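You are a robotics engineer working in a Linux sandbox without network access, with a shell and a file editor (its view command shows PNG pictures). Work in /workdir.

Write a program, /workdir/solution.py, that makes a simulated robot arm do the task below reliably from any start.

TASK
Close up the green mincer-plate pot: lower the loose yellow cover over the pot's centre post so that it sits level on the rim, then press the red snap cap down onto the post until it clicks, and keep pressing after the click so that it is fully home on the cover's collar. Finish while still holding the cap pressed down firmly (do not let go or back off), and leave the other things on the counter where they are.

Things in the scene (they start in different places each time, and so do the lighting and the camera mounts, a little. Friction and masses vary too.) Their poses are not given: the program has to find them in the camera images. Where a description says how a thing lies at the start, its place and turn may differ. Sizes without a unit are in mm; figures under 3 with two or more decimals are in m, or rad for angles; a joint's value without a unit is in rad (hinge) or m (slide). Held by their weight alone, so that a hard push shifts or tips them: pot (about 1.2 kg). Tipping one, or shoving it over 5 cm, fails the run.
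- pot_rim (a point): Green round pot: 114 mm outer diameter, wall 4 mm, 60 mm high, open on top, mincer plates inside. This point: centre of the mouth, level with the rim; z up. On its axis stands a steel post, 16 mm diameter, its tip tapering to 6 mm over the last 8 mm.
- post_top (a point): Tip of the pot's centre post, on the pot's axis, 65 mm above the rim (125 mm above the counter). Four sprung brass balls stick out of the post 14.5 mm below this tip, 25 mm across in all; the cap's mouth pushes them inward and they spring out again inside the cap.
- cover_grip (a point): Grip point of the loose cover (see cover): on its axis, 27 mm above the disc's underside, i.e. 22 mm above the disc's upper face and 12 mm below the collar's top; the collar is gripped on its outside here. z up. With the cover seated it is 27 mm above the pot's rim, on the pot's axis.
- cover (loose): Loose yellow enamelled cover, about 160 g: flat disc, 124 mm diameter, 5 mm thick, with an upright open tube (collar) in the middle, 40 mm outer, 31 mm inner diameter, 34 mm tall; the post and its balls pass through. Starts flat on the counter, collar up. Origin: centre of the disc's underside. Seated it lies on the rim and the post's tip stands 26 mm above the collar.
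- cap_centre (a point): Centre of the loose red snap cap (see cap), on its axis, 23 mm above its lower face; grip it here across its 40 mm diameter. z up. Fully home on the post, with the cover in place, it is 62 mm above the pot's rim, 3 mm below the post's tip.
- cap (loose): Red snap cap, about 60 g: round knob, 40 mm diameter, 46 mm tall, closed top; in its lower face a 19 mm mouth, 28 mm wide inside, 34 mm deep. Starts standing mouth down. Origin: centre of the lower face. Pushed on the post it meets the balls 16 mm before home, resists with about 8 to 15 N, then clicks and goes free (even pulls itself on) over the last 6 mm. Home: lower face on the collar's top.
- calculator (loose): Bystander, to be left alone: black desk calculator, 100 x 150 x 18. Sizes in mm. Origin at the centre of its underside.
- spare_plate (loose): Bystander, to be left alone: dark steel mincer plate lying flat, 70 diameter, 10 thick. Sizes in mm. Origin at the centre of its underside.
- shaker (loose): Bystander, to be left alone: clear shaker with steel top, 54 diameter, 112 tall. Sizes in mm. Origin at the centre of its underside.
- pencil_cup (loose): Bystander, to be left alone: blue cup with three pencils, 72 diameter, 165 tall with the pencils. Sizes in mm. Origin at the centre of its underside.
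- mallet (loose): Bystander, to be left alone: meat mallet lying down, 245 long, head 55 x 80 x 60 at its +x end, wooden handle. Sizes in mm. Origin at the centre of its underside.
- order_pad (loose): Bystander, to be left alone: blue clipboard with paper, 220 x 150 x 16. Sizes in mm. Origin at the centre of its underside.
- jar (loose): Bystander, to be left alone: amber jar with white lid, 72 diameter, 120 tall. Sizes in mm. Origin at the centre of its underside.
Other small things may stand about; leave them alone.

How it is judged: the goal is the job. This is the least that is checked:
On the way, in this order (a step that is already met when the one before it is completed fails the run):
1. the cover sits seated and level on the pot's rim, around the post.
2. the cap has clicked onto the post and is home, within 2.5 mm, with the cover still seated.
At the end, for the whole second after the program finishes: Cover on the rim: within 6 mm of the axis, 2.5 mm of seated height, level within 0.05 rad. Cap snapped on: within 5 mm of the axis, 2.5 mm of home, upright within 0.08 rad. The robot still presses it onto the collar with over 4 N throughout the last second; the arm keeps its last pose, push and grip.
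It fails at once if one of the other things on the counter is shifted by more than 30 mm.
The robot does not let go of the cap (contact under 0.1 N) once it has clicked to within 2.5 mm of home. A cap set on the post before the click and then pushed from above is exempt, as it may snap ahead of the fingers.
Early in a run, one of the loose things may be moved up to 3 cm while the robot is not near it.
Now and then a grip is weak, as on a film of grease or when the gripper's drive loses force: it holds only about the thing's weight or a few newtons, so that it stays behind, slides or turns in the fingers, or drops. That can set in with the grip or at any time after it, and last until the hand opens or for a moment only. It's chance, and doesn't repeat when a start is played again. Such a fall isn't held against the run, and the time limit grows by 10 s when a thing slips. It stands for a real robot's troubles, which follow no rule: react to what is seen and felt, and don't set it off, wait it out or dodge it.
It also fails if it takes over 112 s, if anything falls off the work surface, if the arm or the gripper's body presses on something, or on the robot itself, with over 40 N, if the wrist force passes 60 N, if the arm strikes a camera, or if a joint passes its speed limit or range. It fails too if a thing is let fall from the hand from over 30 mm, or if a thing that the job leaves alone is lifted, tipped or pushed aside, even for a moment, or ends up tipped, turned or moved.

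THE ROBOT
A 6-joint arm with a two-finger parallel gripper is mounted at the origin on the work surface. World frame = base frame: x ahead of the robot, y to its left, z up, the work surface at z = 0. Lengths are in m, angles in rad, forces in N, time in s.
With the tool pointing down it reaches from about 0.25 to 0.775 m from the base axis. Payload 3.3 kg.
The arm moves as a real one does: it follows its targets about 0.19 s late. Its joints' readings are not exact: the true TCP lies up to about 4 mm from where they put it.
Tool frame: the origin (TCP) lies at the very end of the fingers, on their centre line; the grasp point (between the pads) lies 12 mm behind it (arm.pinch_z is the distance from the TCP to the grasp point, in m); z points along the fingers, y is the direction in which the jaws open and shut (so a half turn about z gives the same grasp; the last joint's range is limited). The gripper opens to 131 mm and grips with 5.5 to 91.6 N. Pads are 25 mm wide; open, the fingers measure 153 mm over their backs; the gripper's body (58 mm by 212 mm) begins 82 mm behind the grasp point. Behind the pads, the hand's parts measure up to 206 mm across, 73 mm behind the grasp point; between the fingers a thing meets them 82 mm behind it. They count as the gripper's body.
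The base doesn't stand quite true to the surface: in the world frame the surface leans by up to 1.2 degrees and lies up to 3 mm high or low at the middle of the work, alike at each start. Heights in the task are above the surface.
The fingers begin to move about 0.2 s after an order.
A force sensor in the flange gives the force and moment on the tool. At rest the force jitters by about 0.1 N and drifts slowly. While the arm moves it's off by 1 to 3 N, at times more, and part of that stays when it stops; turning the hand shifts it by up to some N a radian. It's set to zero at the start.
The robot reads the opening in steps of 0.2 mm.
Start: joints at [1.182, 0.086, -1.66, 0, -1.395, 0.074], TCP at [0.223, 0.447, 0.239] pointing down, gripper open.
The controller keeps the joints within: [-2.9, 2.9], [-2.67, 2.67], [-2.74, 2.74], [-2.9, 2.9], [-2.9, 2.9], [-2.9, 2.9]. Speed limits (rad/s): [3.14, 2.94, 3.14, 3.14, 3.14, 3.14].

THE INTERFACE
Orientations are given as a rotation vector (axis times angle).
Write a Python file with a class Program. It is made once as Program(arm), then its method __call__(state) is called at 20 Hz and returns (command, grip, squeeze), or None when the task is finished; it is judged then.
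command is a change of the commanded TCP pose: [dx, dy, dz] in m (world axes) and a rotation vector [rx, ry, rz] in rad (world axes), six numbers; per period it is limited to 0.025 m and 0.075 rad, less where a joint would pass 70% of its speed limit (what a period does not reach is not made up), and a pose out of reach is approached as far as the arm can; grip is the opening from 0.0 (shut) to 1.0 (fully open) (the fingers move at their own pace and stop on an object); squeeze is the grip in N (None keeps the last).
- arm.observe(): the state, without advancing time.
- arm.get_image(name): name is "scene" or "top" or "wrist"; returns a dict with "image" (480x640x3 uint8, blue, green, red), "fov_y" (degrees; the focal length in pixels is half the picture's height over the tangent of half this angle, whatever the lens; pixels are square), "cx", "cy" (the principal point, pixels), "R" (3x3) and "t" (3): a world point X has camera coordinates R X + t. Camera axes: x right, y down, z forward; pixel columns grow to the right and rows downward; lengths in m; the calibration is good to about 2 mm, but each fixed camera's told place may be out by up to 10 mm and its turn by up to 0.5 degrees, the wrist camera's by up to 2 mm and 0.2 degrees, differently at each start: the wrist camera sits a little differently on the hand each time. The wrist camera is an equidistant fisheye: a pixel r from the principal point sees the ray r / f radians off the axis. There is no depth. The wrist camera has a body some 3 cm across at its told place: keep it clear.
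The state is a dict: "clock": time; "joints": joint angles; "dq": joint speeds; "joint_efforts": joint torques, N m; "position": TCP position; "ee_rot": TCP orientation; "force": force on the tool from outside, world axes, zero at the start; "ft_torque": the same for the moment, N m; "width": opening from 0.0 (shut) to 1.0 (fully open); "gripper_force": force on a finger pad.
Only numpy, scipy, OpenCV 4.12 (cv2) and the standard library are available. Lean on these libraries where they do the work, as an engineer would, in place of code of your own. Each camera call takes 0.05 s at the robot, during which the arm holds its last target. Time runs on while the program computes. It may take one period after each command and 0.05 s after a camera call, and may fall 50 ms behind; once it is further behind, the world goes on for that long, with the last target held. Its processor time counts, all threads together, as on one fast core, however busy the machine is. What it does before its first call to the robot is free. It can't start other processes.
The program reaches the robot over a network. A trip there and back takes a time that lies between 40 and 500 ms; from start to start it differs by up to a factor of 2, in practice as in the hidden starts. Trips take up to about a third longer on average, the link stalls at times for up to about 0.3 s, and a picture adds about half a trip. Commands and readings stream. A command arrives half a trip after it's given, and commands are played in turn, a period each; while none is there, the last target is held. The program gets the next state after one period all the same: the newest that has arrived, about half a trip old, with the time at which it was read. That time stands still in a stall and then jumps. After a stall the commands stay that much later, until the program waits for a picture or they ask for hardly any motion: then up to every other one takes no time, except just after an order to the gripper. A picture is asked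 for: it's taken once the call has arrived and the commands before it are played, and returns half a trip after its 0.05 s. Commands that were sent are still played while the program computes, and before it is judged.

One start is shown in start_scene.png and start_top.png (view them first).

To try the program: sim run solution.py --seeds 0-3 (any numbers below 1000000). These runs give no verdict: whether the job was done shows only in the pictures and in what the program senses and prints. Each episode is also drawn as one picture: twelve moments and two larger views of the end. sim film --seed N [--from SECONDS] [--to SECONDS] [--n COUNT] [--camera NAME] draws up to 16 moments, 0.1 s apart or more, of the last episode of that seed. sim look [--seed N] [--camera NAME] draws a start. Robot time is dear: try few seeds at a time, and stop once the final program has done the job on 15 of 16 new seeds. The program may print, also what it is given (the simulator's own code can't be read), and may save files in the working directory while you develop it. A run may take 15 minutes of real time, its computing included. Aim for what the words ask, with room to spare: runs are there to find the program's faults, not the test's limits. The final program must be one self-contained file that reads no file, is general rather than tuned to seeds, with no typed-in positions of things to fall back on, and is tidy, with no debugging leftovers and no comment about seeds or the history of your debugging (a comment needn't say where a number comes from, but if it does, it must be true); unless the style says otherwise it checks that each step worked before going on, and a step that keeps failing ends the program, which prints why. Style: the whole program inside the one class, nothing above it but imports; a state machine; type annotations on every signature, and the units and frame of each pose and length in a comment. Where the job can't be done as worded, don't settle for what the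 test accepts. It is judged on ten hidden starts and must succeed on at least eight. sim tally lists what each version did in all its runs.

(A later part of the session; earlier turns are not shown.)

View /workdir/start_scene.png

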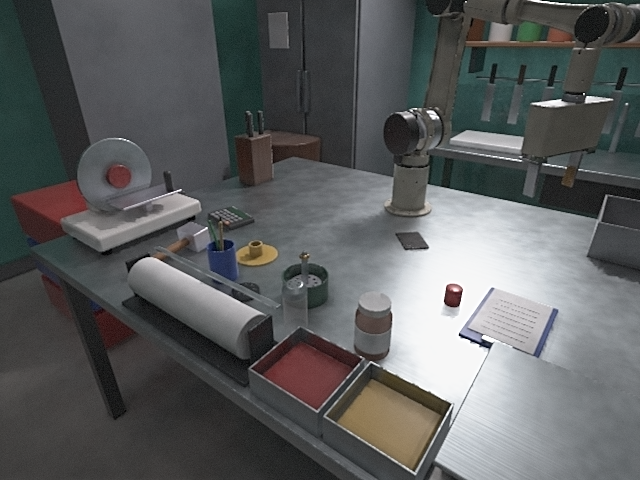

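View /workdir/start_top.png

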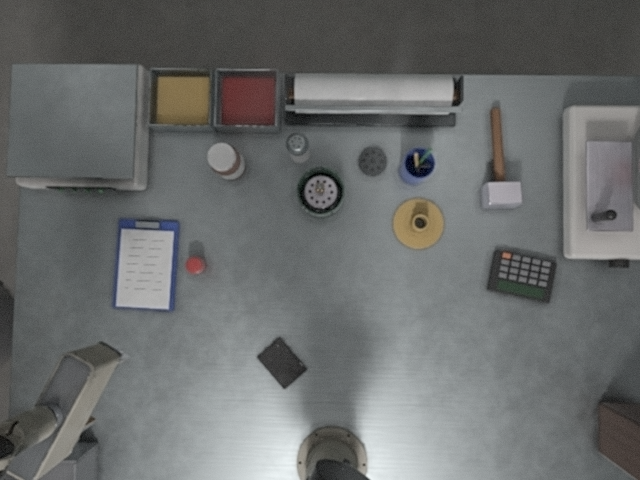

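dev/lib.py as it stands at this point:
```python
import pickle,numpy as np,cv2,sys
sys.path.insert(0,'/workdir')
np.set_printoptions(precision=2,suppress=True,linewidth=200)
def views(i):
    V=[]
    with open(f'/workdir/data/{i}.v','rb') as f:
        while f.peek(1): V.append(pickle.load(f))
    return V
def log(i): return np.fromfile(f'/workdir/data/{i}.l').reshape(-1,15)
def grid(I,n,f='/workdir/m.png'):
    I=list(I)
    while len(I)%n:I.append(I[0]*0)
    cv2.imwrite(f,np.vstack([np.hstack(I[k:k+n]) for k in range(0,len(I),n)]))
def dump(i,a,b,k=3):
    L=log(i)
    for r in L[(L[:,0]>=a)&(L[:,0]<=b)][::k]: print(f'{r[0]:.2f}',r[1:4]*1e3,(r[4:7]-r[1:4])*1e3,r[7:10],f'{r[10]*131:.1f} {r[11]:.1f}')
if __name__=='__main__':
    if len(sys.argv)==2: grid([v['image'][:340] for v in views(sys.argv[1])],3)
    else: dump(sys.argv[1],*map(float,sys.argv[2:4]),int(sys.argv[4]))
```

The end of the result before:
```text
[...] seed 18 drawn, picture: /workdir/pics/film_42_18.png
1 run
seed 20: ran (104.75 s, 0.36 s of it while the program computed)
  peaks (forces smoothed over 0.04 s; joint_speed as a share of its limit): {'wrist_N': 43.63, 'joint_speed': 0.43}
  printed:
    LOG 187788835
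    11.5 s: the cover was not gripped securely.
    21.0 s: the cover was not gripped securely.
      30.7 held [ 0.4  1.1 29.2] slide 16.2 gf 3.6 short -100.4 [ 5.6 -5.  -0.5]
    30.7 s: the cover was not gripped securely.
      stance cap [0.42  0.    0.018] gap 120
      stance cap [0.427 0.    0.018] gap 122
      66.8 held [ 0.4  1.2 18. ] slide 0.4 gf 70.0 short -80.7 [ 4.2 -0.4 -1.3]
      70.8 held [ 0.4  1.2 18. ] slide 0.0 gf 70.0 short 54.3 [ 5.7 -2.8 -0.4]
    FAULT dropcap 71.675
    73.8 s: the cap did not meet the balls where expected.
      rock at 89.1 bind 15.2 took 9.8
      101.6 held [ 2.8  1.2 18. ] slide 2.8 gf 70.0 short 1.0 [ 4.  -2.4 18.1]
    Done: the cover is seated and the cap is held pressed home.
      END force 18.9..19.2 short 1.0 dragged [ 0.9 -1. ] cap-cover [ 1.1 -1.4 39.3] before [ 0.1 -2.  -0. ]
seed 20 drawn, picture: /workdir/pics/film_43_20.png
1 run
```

```bash
cd /workdir; python3 - <<'E'
import sys;sys.path.insert(0,'dev')
from lib import *
from solution import *
P=Program.__new__(Program)
O=[]
for i,j in((9986466251,.0009),(99682836,.0015),(187788835,.0012)):
    L=log(i);g=L[:,11].round();k=np.flatnonzero(abs(np.diff(g))>1)+1;print(i,' '.join(f'{L[a,0]:.1f}:{g[a]:.0f}' for a in k))
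    for v in views(i)[-4:]:
        r=v['reading'];y=90 if .18<r['position'][2] else 200
        O.append(cv2.putText(cv2.resize(v['image'][y:y+130,280:410],None,fx=3,fy=3),f"{i%1000} {r['clock']:.0f}",(5,25),0,.8,(255,255,0),2))
    print((Rotation.from_rotvec(r['ee_rot'])*P.hand_turn(0)).as_euler('xyz'),r['ft_torque'],r['force'])
grid(O,4)
E
```

View /workdir/m.png

```bash
cd /workdir; sed -n 1,440p solution.py; awk 'length>100' solution.py; wc -l solution.py
```

```text
9986466251 10.1:22 10.1:20 23.5:0 33.8:70 34.5:12 34.5:4 34.6:70 45.3:6 49.9:70 50.0:0 57.7:70 57.8:53 57.9:31 57.9:28 63.1:0 68.2:71
[ 0.   -0.   -0.52] [1.08 1.26 0.1 ] [-0.47  4.83 20.61]
99682836 9.8:20 22.6:5 22.6:0 33.2:70 57.9:5 58.0:70 58.2:0 66.3:69
[ 0.01 -0.07 -0.34] [1.58 0.33 0.  ] [ 0.15  6.3  25.44]
187788835 10.2:20 10.4:11 10.4:9 11.6:7 12.6:0 19.7:20 19.9:9 19.9:6 22.1:0 29.2:20 29.4:11 29.6:4 30.9:7 35.2:0 44.0:14 44.1:20 55.7:0 65.3:5 65.4:70 72.0:17 72.1:0 72.4:70 76.7:0 84.2:70
[-0.   -0.   -0.36] [0.31 0.41 0.19] [ 3.96 -2.59 18.14]
```

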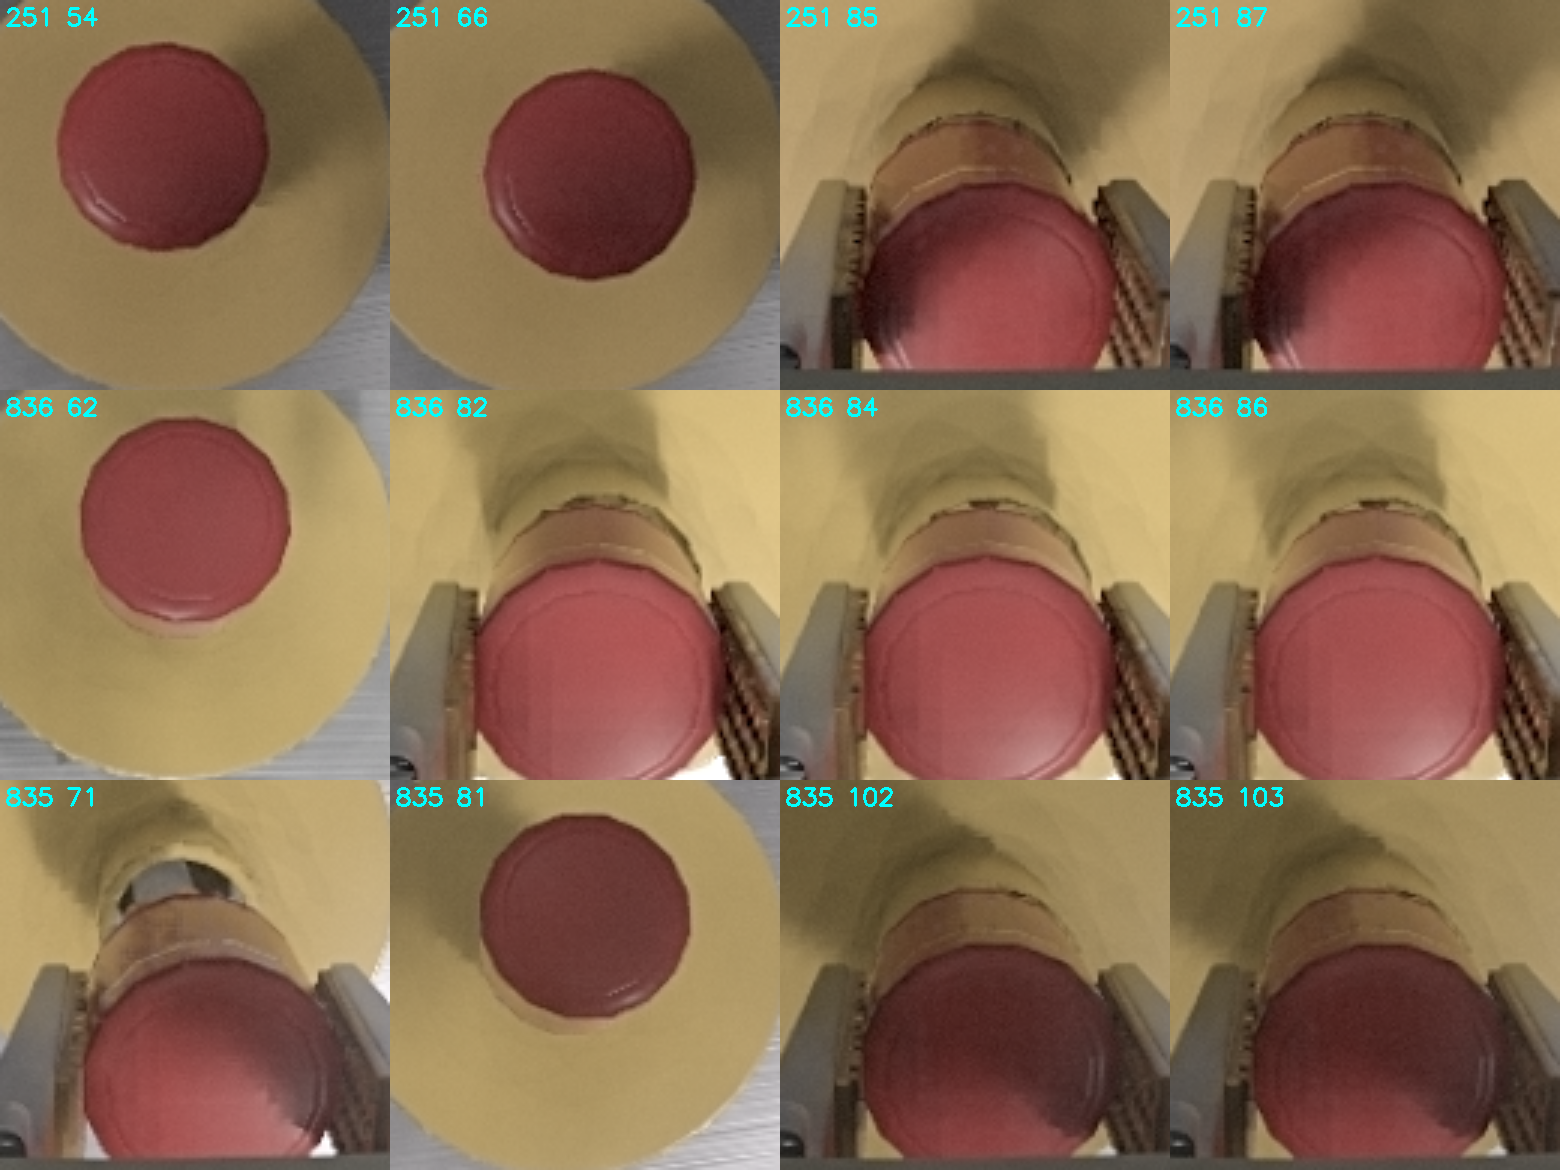

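```text
from collections import Counter
from collections.abc import Generator, Sequence
from typing import Any, NamedTuple

import cv2
import numpy as np
from scipy.ndimage import gaussian_filter1d
from scipy.optimize import least_squares
from scipy.spatial.transform import Rotation, Slerp


class Program:
    """Seats the cover on the pot, then presses the snap cap home and keeps pressing.

    A state machine: each state_* method yields one command per period and returns the name of
    the next state. Lengths are in m, angles in rad, forces in N and times in s. A thing's
    "place" is the centre of its underside in the world frame.
    """

    class Failed(Exception):
        """The job cannot go on; the message says why."""

    class Shape(NamedTuple):
        """An upright round thing (m, from its place)."""

        radius: float
        height: float
        ring_radius: float  # the circle that shows best from above
        ring_height: float

    class Stance(NamedTuple):
        """How the hand stands over a thing."""

        yaw: float  # rad, heading of tool x about world z
        pitch: float  # rad, lean about the jaws' axis
        height: float  # m, TCP above the thing's place

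    View = dict[str, Any]
    Motion = Generator[np.ndarray, None, None]
    Check = Generator[np.ndarray, None, bool]
    State = Generator[np.ndarray, None, str]

    SHAPES = {
        "cover": Shape(0.062, 0.039, 0.0618, 0.005),
        "pot": Shape(0.057, 0.060, 0.057, 0.060),
        "cap": Shape(0.020, 0.046, 0.0197, 0.043),
        "cup": Shape(0.038, 0.165, 0.035, 0.095),
        "shaker": Shape(0.027, 0.112, 0.020, 0.105),
        "jar": Shape(0.036, 0.120, 0.034, 0.120),
    }
    # Weights of blue, green and red that make each part stand out from the counter.
    TINT = {"cover": (-1.0, 0.5, 0.5), "pot": (-0.2, 1.0, -0.8), "cap": (0.3, -1.3, 1.0)}
    GRIP_HEIGHTS = {"cover": (0.013, 0.022), "cap": (0.018, 0.028)}  # m, TCP above the place
    SQUEEZE = {"cover": 20.0, "cap": 70.0}  # N
    # Boxes around fingers, carriages, body and camera (m, tool frame): half size in x and y,
    # and how far behind the TCP each begins.
    HAND = np.array([[0.015, 0.047, 0.0], [0.029, 0.075, 0.084],
                     [0.029, 0.106, 0.093], [0.085, 0.030, 0.165]])
    RIM = 0.060  # m above the pot's place
    COLLAR_TOP = 0.099  # m above the pot's place, cover seated
    POST_TIP = 0.125  # m above the pot's place
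    STROKE = 0.131  # m between the pads, fully open
    OPEN = 0.060  # m between the pads, to pass over collar or cap
    SHUT = 0.030  # m between the pads; jaws that lose their part still pass around the post
    TRAVEL_Z = 0.215  # m, world z of the TCP at which a carried part clears everything
    CAMERA_AHEAD = 0.069  # m, wrist camera from the TCP along tool x
    BODY_SLOPE = -0.49  # tool x over z of the wrist camera's ray that grazes the gripper's body
    ON_BALLS = 0.017  # m short of home: the cap resting on the balls
    BINDS = 0.0147  # m short of home: the cap under BIND_FORCE
    BIND_FORCE = 16.0  # N; a cap that bears this on the balls has to be rocked over them
    ROCK_FORCE = 46.0  # N, the most that is asked for while rocking
    HOLD_FORCE = 20.0  # N, onto the collar at the end
    LEAN = 0.25  # rad about tool x; more takes less force, but wedges the cover aside
    MOST_LEAN = 0.37  # rad, for a cap that will not click otherwise
    SWEEP = 0.5  # rad, how far that lean swings about world z
    COVER_OFFSET = 0.0015  # m from the post, away from that lean
    PERIOD = 0.05  # s
    TRIES = 4
    UP = np.array([0.0, 0.0, 1.0])  # world frame

    def __init__(self, arm: Any) -> None:
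        self.arm = arm
        self.reading = arm.observe()
        self.stale = False  # the link has stalled, and the reading is the previous one again
        self.snap_felt = False  # the cap has pulled itself on, and must not be let go
        self.rest = np.zeros(3)  # force reading with the cap unloaded (N, world axes)
        self.target = np.array(self.reading["position"])  # commanded TCP (m, world frame)
        self.turn = Rotation.from_rotvec(self.reading["ee_rot"])  # commanded, tool to world
        self.parked = (self.target, self.turn)  # start pose, clear of the top camera's view
        self.opening = self.OPEN  # m
        self.squeeze = self.SQUEEZE["cover"]  # N
        self.places: dict[str, np.ndarray] = {}  # m, world frame
        self.part = "cover"  # the part being fitted
        self.stance = self.Stance(0.0, 0.0, 0.0)  # the grasp on that part
        self.held = np.zeros(3)  # its place in the hand (m, tool frame)
        self.jaw_centre = 0.0  # where the wrist camera sees the jaws' middle (m, tool y)
        self.pot_yaw = 0.0  # rad, heading of tool x for measuring the post and fitting the cap
        self.lean_side = 1  # sign of the lean while rocking
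        self.setbacks: Counter[tuple[str, str]] = Counter()
        self.machine = self.run()

    def __call__(self, state: dict[str, Any]) -> tuple[np.ndarray, float, float] | None:
        self.stale = state["clock"] == self.reading["clock"]
        self.reading = state
        command = next(self.machine, None)  # shift (m) and rotation vector (rad), world axes
        if command is None:
            return None
        self.target = self.target + command[:3]
        self.turn = Rotation.from_rotvec(command[3:]) * self.turn
        return command, self.opening / self.STROKE, self.squeeze

    def run(self) -> Motion:
        """Steps through the states until the job is done or has failed."""
        name = "survey"
        try:
            while name != "done":
                name = yield from getattr(self, f"state_{name}")()
            print("Done: the cover is seated and the cap is held pressed home.")
        except self.Failed as reason:
            print(f"Stopped in {name}: {reason}.")

    def setback(self, problem: str, next_state: str) -> str:
        """Counts a failed check and gives the state that deals with it, or ends the job."""
        self.setbacks[self.part, problem] += 1
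        if self.setbacks[self.part, problem] >= self.TRIES:
            raise self.Failed(f"the {self.part} {problem}, {self.TRIES} times")
        print(f"{self.reading['clock']:.1f} s: the {self.part} {problem}.")
        return next_state

    # ------------------------------------------------------------------ states

    def state_survey(self) -> State:
        """Finds the parts and the tall bystanders roughly, with the top camera."""
        self.places = self.survey()
        missing = [name for name in self.TINT if name not in self.places]
        if missing:
            yield from self.wait(0.5)
            return self.setback(f"cannot be fitted: no {' or '.join(missing)} seen", "survey")
        self.pot_yaw = np.arctan2(self.places["pot"][1], self.places["pot"][0])
        return "approach"

    def state_approach(self) -> State:
        """Measures the part with the wrist camera and brings the open hand over it."""
        part = self.part
        yaw = self.choose_stance(part, self.GRIP_HEIGHTS[part]).yaw
        yield from self.rise()
        yield from self.move(self.viewpoint(part, yaw, 0.05), self.hand_turn(yaw))
        view = yield from self.look()
        rough = self.spot(view, part, self.places[part], (0.07, 0.07))  # m, world frame
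        place = None if rough is None else self.fit(view, part, rough)  # m, world frame
        if place is None:
            return self.setback("was not found standing under the hand", "recover")
        self.places[part] = place
        self.refresh_neighbours(view)
        self.stance = self.choose_stance(part, self.GRIP_HEIGHTS[part])
        turn = self.hand_turn(self.stance.yaw, self.stance.pitch)
        yield from self.move(place + 0.19 * self.UP, turn)
        yield from self.move(place + 0.065 * self.UP)
        view = yield from self.look()
        near = self.fit(view, part, place)  # m, world frame
        if near is None or np.linalg.norm((near - place)[:2]) > 0.007:
            return self.setback("is no longer where it was seen", "approach")
        # The close view gives the better line of sight, the one from above the better height.
        sight = near + self.SHAPES[part].ring_height * self.UP - view["eye"]  # m, world axes
        self.places[part] = near + (place[2] - near[2]) * sight / sight[2]
        return "pick"

    def state_pick(self) -> State:
        """Grips the part, lifts it a little and checks that it came along."""
        if (yield from self.grasp(self.places[self.part])):
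            yield from self.move(self.target + 0.018 * self.UP)
            slide = self.track_held((yield from self.look()))  # m
            if slide < 0.003 and self.gripping():
                return f"carry_{self.part}"
        return self.setback("was not gripped securely", "put_back")

    def state_carry_cover(self) -> State:
        """Measures the pot past the cover's edge, then holds the cover over the post."""
        pitch = self.stance.pitch
        yaw = self.choose_stance("pot", [self.RIM + self.stance.height], [pitch]).yaw
        if not (yield from self.carry(self.viewpoint("pot", yaw, 0.125),
                                      self.hand_turn(yaw, pitch))):
            return self.setback("dropped on the way", "recover")
        while True:
            view = yield from self.look()
            rough = self.spot(view, "pot", self.places["pot"], (0.06, 0.06))  # m, world frame
            pot = None if rough is None else self.fit(view, "pot", rough)  # m, world frame
            if not self.holding():
                return self.setback("dropped on the way", "recover")
            if pot is not None:
                break
            self.setback("waits for a clear view of the pot", "carry_cover")
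        post = self.spot_post(view, pot)  # m, world x and y; it leans with the counter
        if post is not None and np.linalg.norm(post - pot[:2]) < 0.003:
            pot[:2] = post
        self.places["pot"] = pot
        self.lean_side = self.choose_lean_side()
        if self.track_held(view) > 0.02:
            return self.setback("shifted in the fingers", "put_back")
        above = self.tcp_for(self.POST_TIP + 0.025)  # m, world frame
        if not (yield from self.carry(np.r_[above[:2], self.TRAVEL_Z], self.turn)):
            return self.setback("dropped on the way", "check_cover")
        yield from self.move(above)
        return "seat_cover"

    def state_seat_cover(self) -> State:
        """Lowers the cover around the post until the rim bears it."""
        view = yield from self.look()
        if not self.holding():
            return self.setback("dropped over the pot", "check_cover")
        if self.track_held(view) > 0.02:
            return self.setback("shifted in the fingers", "put_back")
        yield from self.move(self.tcp_for(self.POST_TIP + 0.004))
        yield from self.lower_to(self.RIM + 0.005)
        yield from self.set_cover_down()
        return "check_cover"

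    def state_check_cover(self) -> State:
        """Looks straight down the post: the cover must lie on the rim, centred on it."""
        yield from self.release()
        if not self.measure_post((yield from self.look_down_post())):
            return self.setback("is not seated on the rim", "recover")
        error = self.places["cover"] - self.places["pot"] - self.cover_allowance()  # m, world axes
        if np.linalg.norm(error[:2]) > 0.0025:
            return self.setback("lies off centre", "centre_cover")
        self.part = "cap"
        return "approach"

    def state_centre_cover(self) -> State:
        """Grips the cover where it lies on the rim and moves it onto the pot's axis."""
        self.stance = self.Stance(self.pot_yaw, 0.0, self.GRIP_HEIGHTS["cover"][0])
        yield from self.move(np.r_[self.places["cover"][:2], self.target[2]])
        if (yield from self.grasp(self.places["cover"])):
            yield from self.move(self.target + 0.005 * self.UP)
            yield from self.set_cover_down()
        return "check_cover"

    def state_carry_cap(self) -> State:
        """Takes the cap to the post, checks how it sits in the fingers and starts it on."""
        above = self.places["pot"] + (self.POST_TIP + 0.046) * self.UP  # TCP (m, world frame)
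        if (yield from self.carry(np.r_[above[:2], self.TRAVEL_Z],
                                  self.hand_turn(self.pot_yaw, self.stance.pitch))):
            yield from self.while_held(self.move(above))
        view = yield from self.look()
        if not self.holding():
            return self.setback("dropped on the way", "regrip_cap")
        if self.track_held(view) > 0.025:
            return self.setback("shifted in the fingers", "put_back")
        yield from self.move(self.target, self.hand_turn(self.pot_yaw, self.stance.pitch))
        yield from self.while_held(self.lower_to(self.POST_TIP))
        return "press_cap"

    def state_press_cap(self) -> State:
        """Pushes the cap straight down until it is past the balls or binds on them."""
        yield from self.settle()
        self.rest = self.reading["force"]
        for _ in self.wait(12.0):
            on_balls = self.short_of_home() < self.ON_BALLS or self.load()[2] > 5.0
            deep_enough = self.held[2] < max(self.GRIP_HEIGHTS["cap"]) + 0.003
            if not self.holding() or on_balls and not (self.gripping() and deep_enough):
                return self.setback("is held too poorly to be pressed", "regrip_cap")
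            if self.short_of_home() < 0.008:
                return "hold_cap"
            if self.load()[2] > self.BIND_FORCE:
                if self.short_of_home() < 0.023:
                    return "rock_cap"
                break
            yield self.push(30.0, 0.004, self.turn)
        return self.setback("did not meet the balls where expected", "regrip_cap")

    def state_rock_cap(self) -> State:
        """Leans, swings and twists the cap under a growing load until it clicks.

        Pushed straight, the balls can resist with nearly all that the wrist may bear. Leaning
        takes the mouth over them one after another, and the twist keeps it from sticking.
        """
        click = self.short_of_home() - self.BINDS + 0.0088  # m short of home, once it has jumped
        for time in np.arange(0.0, 26.0, self.PERIOD):  # s
            if self.short_of_home() < click or not self.gripping():
                break
            lean = np.interp(time, [0.0, 1.3, 14.0, 22.0],
                             [0.0, self.LEAN, self.LEAN, self.MOST_LEAN])  # rad
            turn = self.rocked_turn(self.lean_side * lean, self.SWEEP * np.sin(1.2 * time),
                                    0.18 * np.sin(6.0 * time))
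            yield self.push(min(self.ROCK_FORCE, 20.0 + 3.0 * time), 0.003, turn)
        return "hold_cap"

    def state_hold_cap(self) -> State:
        """Stands the cap upright, follows it down, presses it on the collar and checks it."""
        lean = self.turn * self.hand_turn(0.0, self.stance.pitch).inv()
        upright = self.hand_turn(lean.as_euler("xyz")[2], self.stance.pitch)
        for turn in Slerp([0, 1], Rotation.concatenate([self.turn, upright]))(self.ease(1.5)):
            # The snap pulls hard enough to lift the pot, so the hand has to follow at once.
            self.snap_felt |= bool(self.load()[2] < -6.0)
            ahead = self.target[2] - self.tcp_for(self.COLLAR_TOP)[2]  # m
            yield self.push(self.HOLD_FORCE, 0.01 if ahead > 0.0 else 0.001, turn, gain=0.0003)
        firm = self.gripping() and (yield from self.press_firmly())
        pitch = self.stance.pitch  # rad
        seen = self.holding() and np.isfinite(self.track_held(self.picture("wrist")))
        if not (self.snap_felt or seen and self.short_of_home() < 0.007):
            return self.setback("has not clicked home", "regrip_cap")
        if self.stance.pitch != pitch:
            return self.setback("has turned in the fingers", "hold_cap")
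        if not firm or self.load()[2] < 0.6 * self.HOLD_FORCE:
            self.squeeze = 90.0
            return self.setback("is home but not pressed firmly", "hold_cap")
        return "done"

    def state_regrip_cap(self) -> State:
        """Leaves the unclicked cap on the balls and grips it afresh, standing it upright."""
        if self.holding():
            yield from self.rise(self.reading["position"][2] + 0.001)
            yield from self.settle()
        yield from self.release()
        view = yield from self.look_down_post()
        cover = self.fit(view, "cover", self.places["cover"])  # m, world frame
        if cover is not None:  # the pot may have been dragged a little, with the cover on it
            self.places["pot"] = self.places["pot"] + cover - self.places["cover"]
            self.places["cover"] = cover
        cap = self.places["pot"] + (self.COLLAR_TOP + self.ON_BALLS) * self.UP  # m, world frame
        lean = self.cap_lean(view, cap)  # m, world x and y
        if lean is None:
            return self.setback("is not on the post", "recover")
        yaw = self.pot_yaw
        if np.linalg.norm(lean) > 0.003:  # jaws that shut along the lean stand the cap up
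            yaw += (np.arctan2(lean[1], lean[0]) - yaw) % np.pi - np.pi / 2
            self.opening = 0.11
        self.stance = self.Stance(yaw, 0.0, self.GRIP_HEIGHTS["cap"][0])
        yield from self.move(np.r_[cap[:2], self.target[2]], self.hand_turn(yaw))
        if not (yield from self.grasp(cap)):
            return self.setback("was missed on the post", "regrip_cap")
        yield from self.move(self.target + 0.003 * self.UP, self.hand_turn(self.pot_yaw))
        return "press_cap"

    def state_put_back(self) -> State:
        """Sets a badly held part down where it came from, to grip it afresh."""
        if self.holding():
            place = self.places[self.part]  # m, world frame
            if np.linalg.norm(self.target[:2] - place[:2]) > 0.02:
                turn = self.hand_turn(self.stance.yaw, self.stance.pitch)
                if not (yield from self.carry(np.r_[place[:2], self.TRAVEL_Z], turn)):
                    return self.setback("dropped on the way", "recover")
                yield from self.move(place + self.SHAPES[self.part].height * self.UP)
            self.squeeze = 7.0  # a part that hangs low slides back instead of being rammed
            yield from self.wait(0.3)
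            yield from self.while_held(self.move(place + self.stance.height * self.UP, speed=0.02))
            yield from self.settle()
        yield from self.release()
        return "approach"

    def state_recover(self) -> State:
        """Clears the top camera's view and finds a lost part again."""
        yield from self.release()
        yield from self.rise()
        yield from self.move(*self.parked, speed=0.35)
        found = self.survey()
        if self.part not in found:
            return self.setback("is nowhere to be seen", "recover")
        self.places[self.part] = found[self.part]
        return "approach"

    # ---------------------------------------------------------------- handling

    def holding(self) -> bool:
        """Whether the jaws are ordered shut and something keeps them apart."""
        gap = self.reading["width"] * self.STROKE  # m
        return self.opening == self.SHUT and gap > self.SHUT + 0.005

    def gripping(self) -> bool:
        """Whether the jaws hold something with about the force that was ordered."""
        return self.holding() and self.reading["gripper_force"] > 0.5 * self.squeeze

    def grasp(self, place: np.ndarray) -> Check:
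        """Goes down and shuts the jaws on the part at place (m, world frame), if it is there."""
        pinch = np.array([0.0, self.jaw_centre, -self.arm.pinch_z])  # m, tool frame
        self.held = pinch - self.turn.inv().apply((self.stance.height + self.arm.pinch_z) * self.UP)
        yield from self.move(place - self.turn.apply(self.held), speed=0.12)
        yield from self.settle()
        self.opening, self.squeeze = self.SHUT, self.SQUEEZE[self.part]
        yield from self.wait(0.8)
        for command in self.wait(1.0):
            if self.gripping():
                return True
            yield command
        return False

    def release(self) -> Motion:
        """Opens the jaws and waits until they are clear."""
        self.opening = self.OPEN
        for command in self.wait(2.0):
            if self.reading["width"] * self.STROKE > self.OPEN - 0.005:
                return
            yield command

    def carry(self, goal: np.ndarray, turn: Rotation) -> Check:
        """Takes the part to a TCP goal (m, world frame) at travel height; stops if it drops."""
        return ((yield from self.while_held(self.rise()))
                and (yield from self.while_held(self.move(goal, turn))))

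    def while_held(self, motion: Motion) -> Check:
        """Plays a motion for as long as the part is in the hand; tells whether it stayed."""
        for command in motion:
            if not self.holding():
                return False
            yield command
        return True

    def tcp_for(self, height: float) -> np.ndarray:
        """TCP (m, world frame) that puts the held part at a height (m) over the pot's place."""
        return self.places["pot"] + height * self.UP - self.turn.apply(self.held)

    def lower_to(self, height: float) -> Motion:
        """Lowers the held part to a height (m) over the pot's place, unless something stops it."""
        rest = self.reading["force"][2]  # N
        for command in self.move(self.tcp_for(height), speed=0.045):
            if self.reading["force"][2] - rest > 8.0:
                return
            yield command

    def cover_allowance(self) -> np.ndarray:
        """Offset (m, world axes) from the post at which the cover is laid.

        With it, the leaned cap's low edge lands squarely on the collar's wall when it clicks,
        instead of slipping into the collar and shoving the cover aside.
        """
        left = np.array([-np.sin(self.pot_yaw), np.cos(self.pot_yaw), 0.0])  # world axes
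        return self.lean_side * self.COVER_OFFSET * left

    def set_cover_down(self) -> Motion:
        """Creeps down the last few millimetres until the rim bears the cover."""
        goal = self.tcp_for(self.RIM - 0.005) + self.cover_allowance()  # m, world frame
        yield from self.move(np.r_[goal[:2], self.target[2]])
        yield from self.settle()
        rest = self.reading["force"][2]  # N
        for _ in self.wait(12.0):
            if self.reading["force"][2] - rest > 3.5 or self.target[2] < goal[2]:
                break
            # The arm is stiff: bounding the target's lead (m) bounds the force, however late
            # the readings are.
            lead = self.reading["position"][2] - self.target[2]
841 solution.py
```

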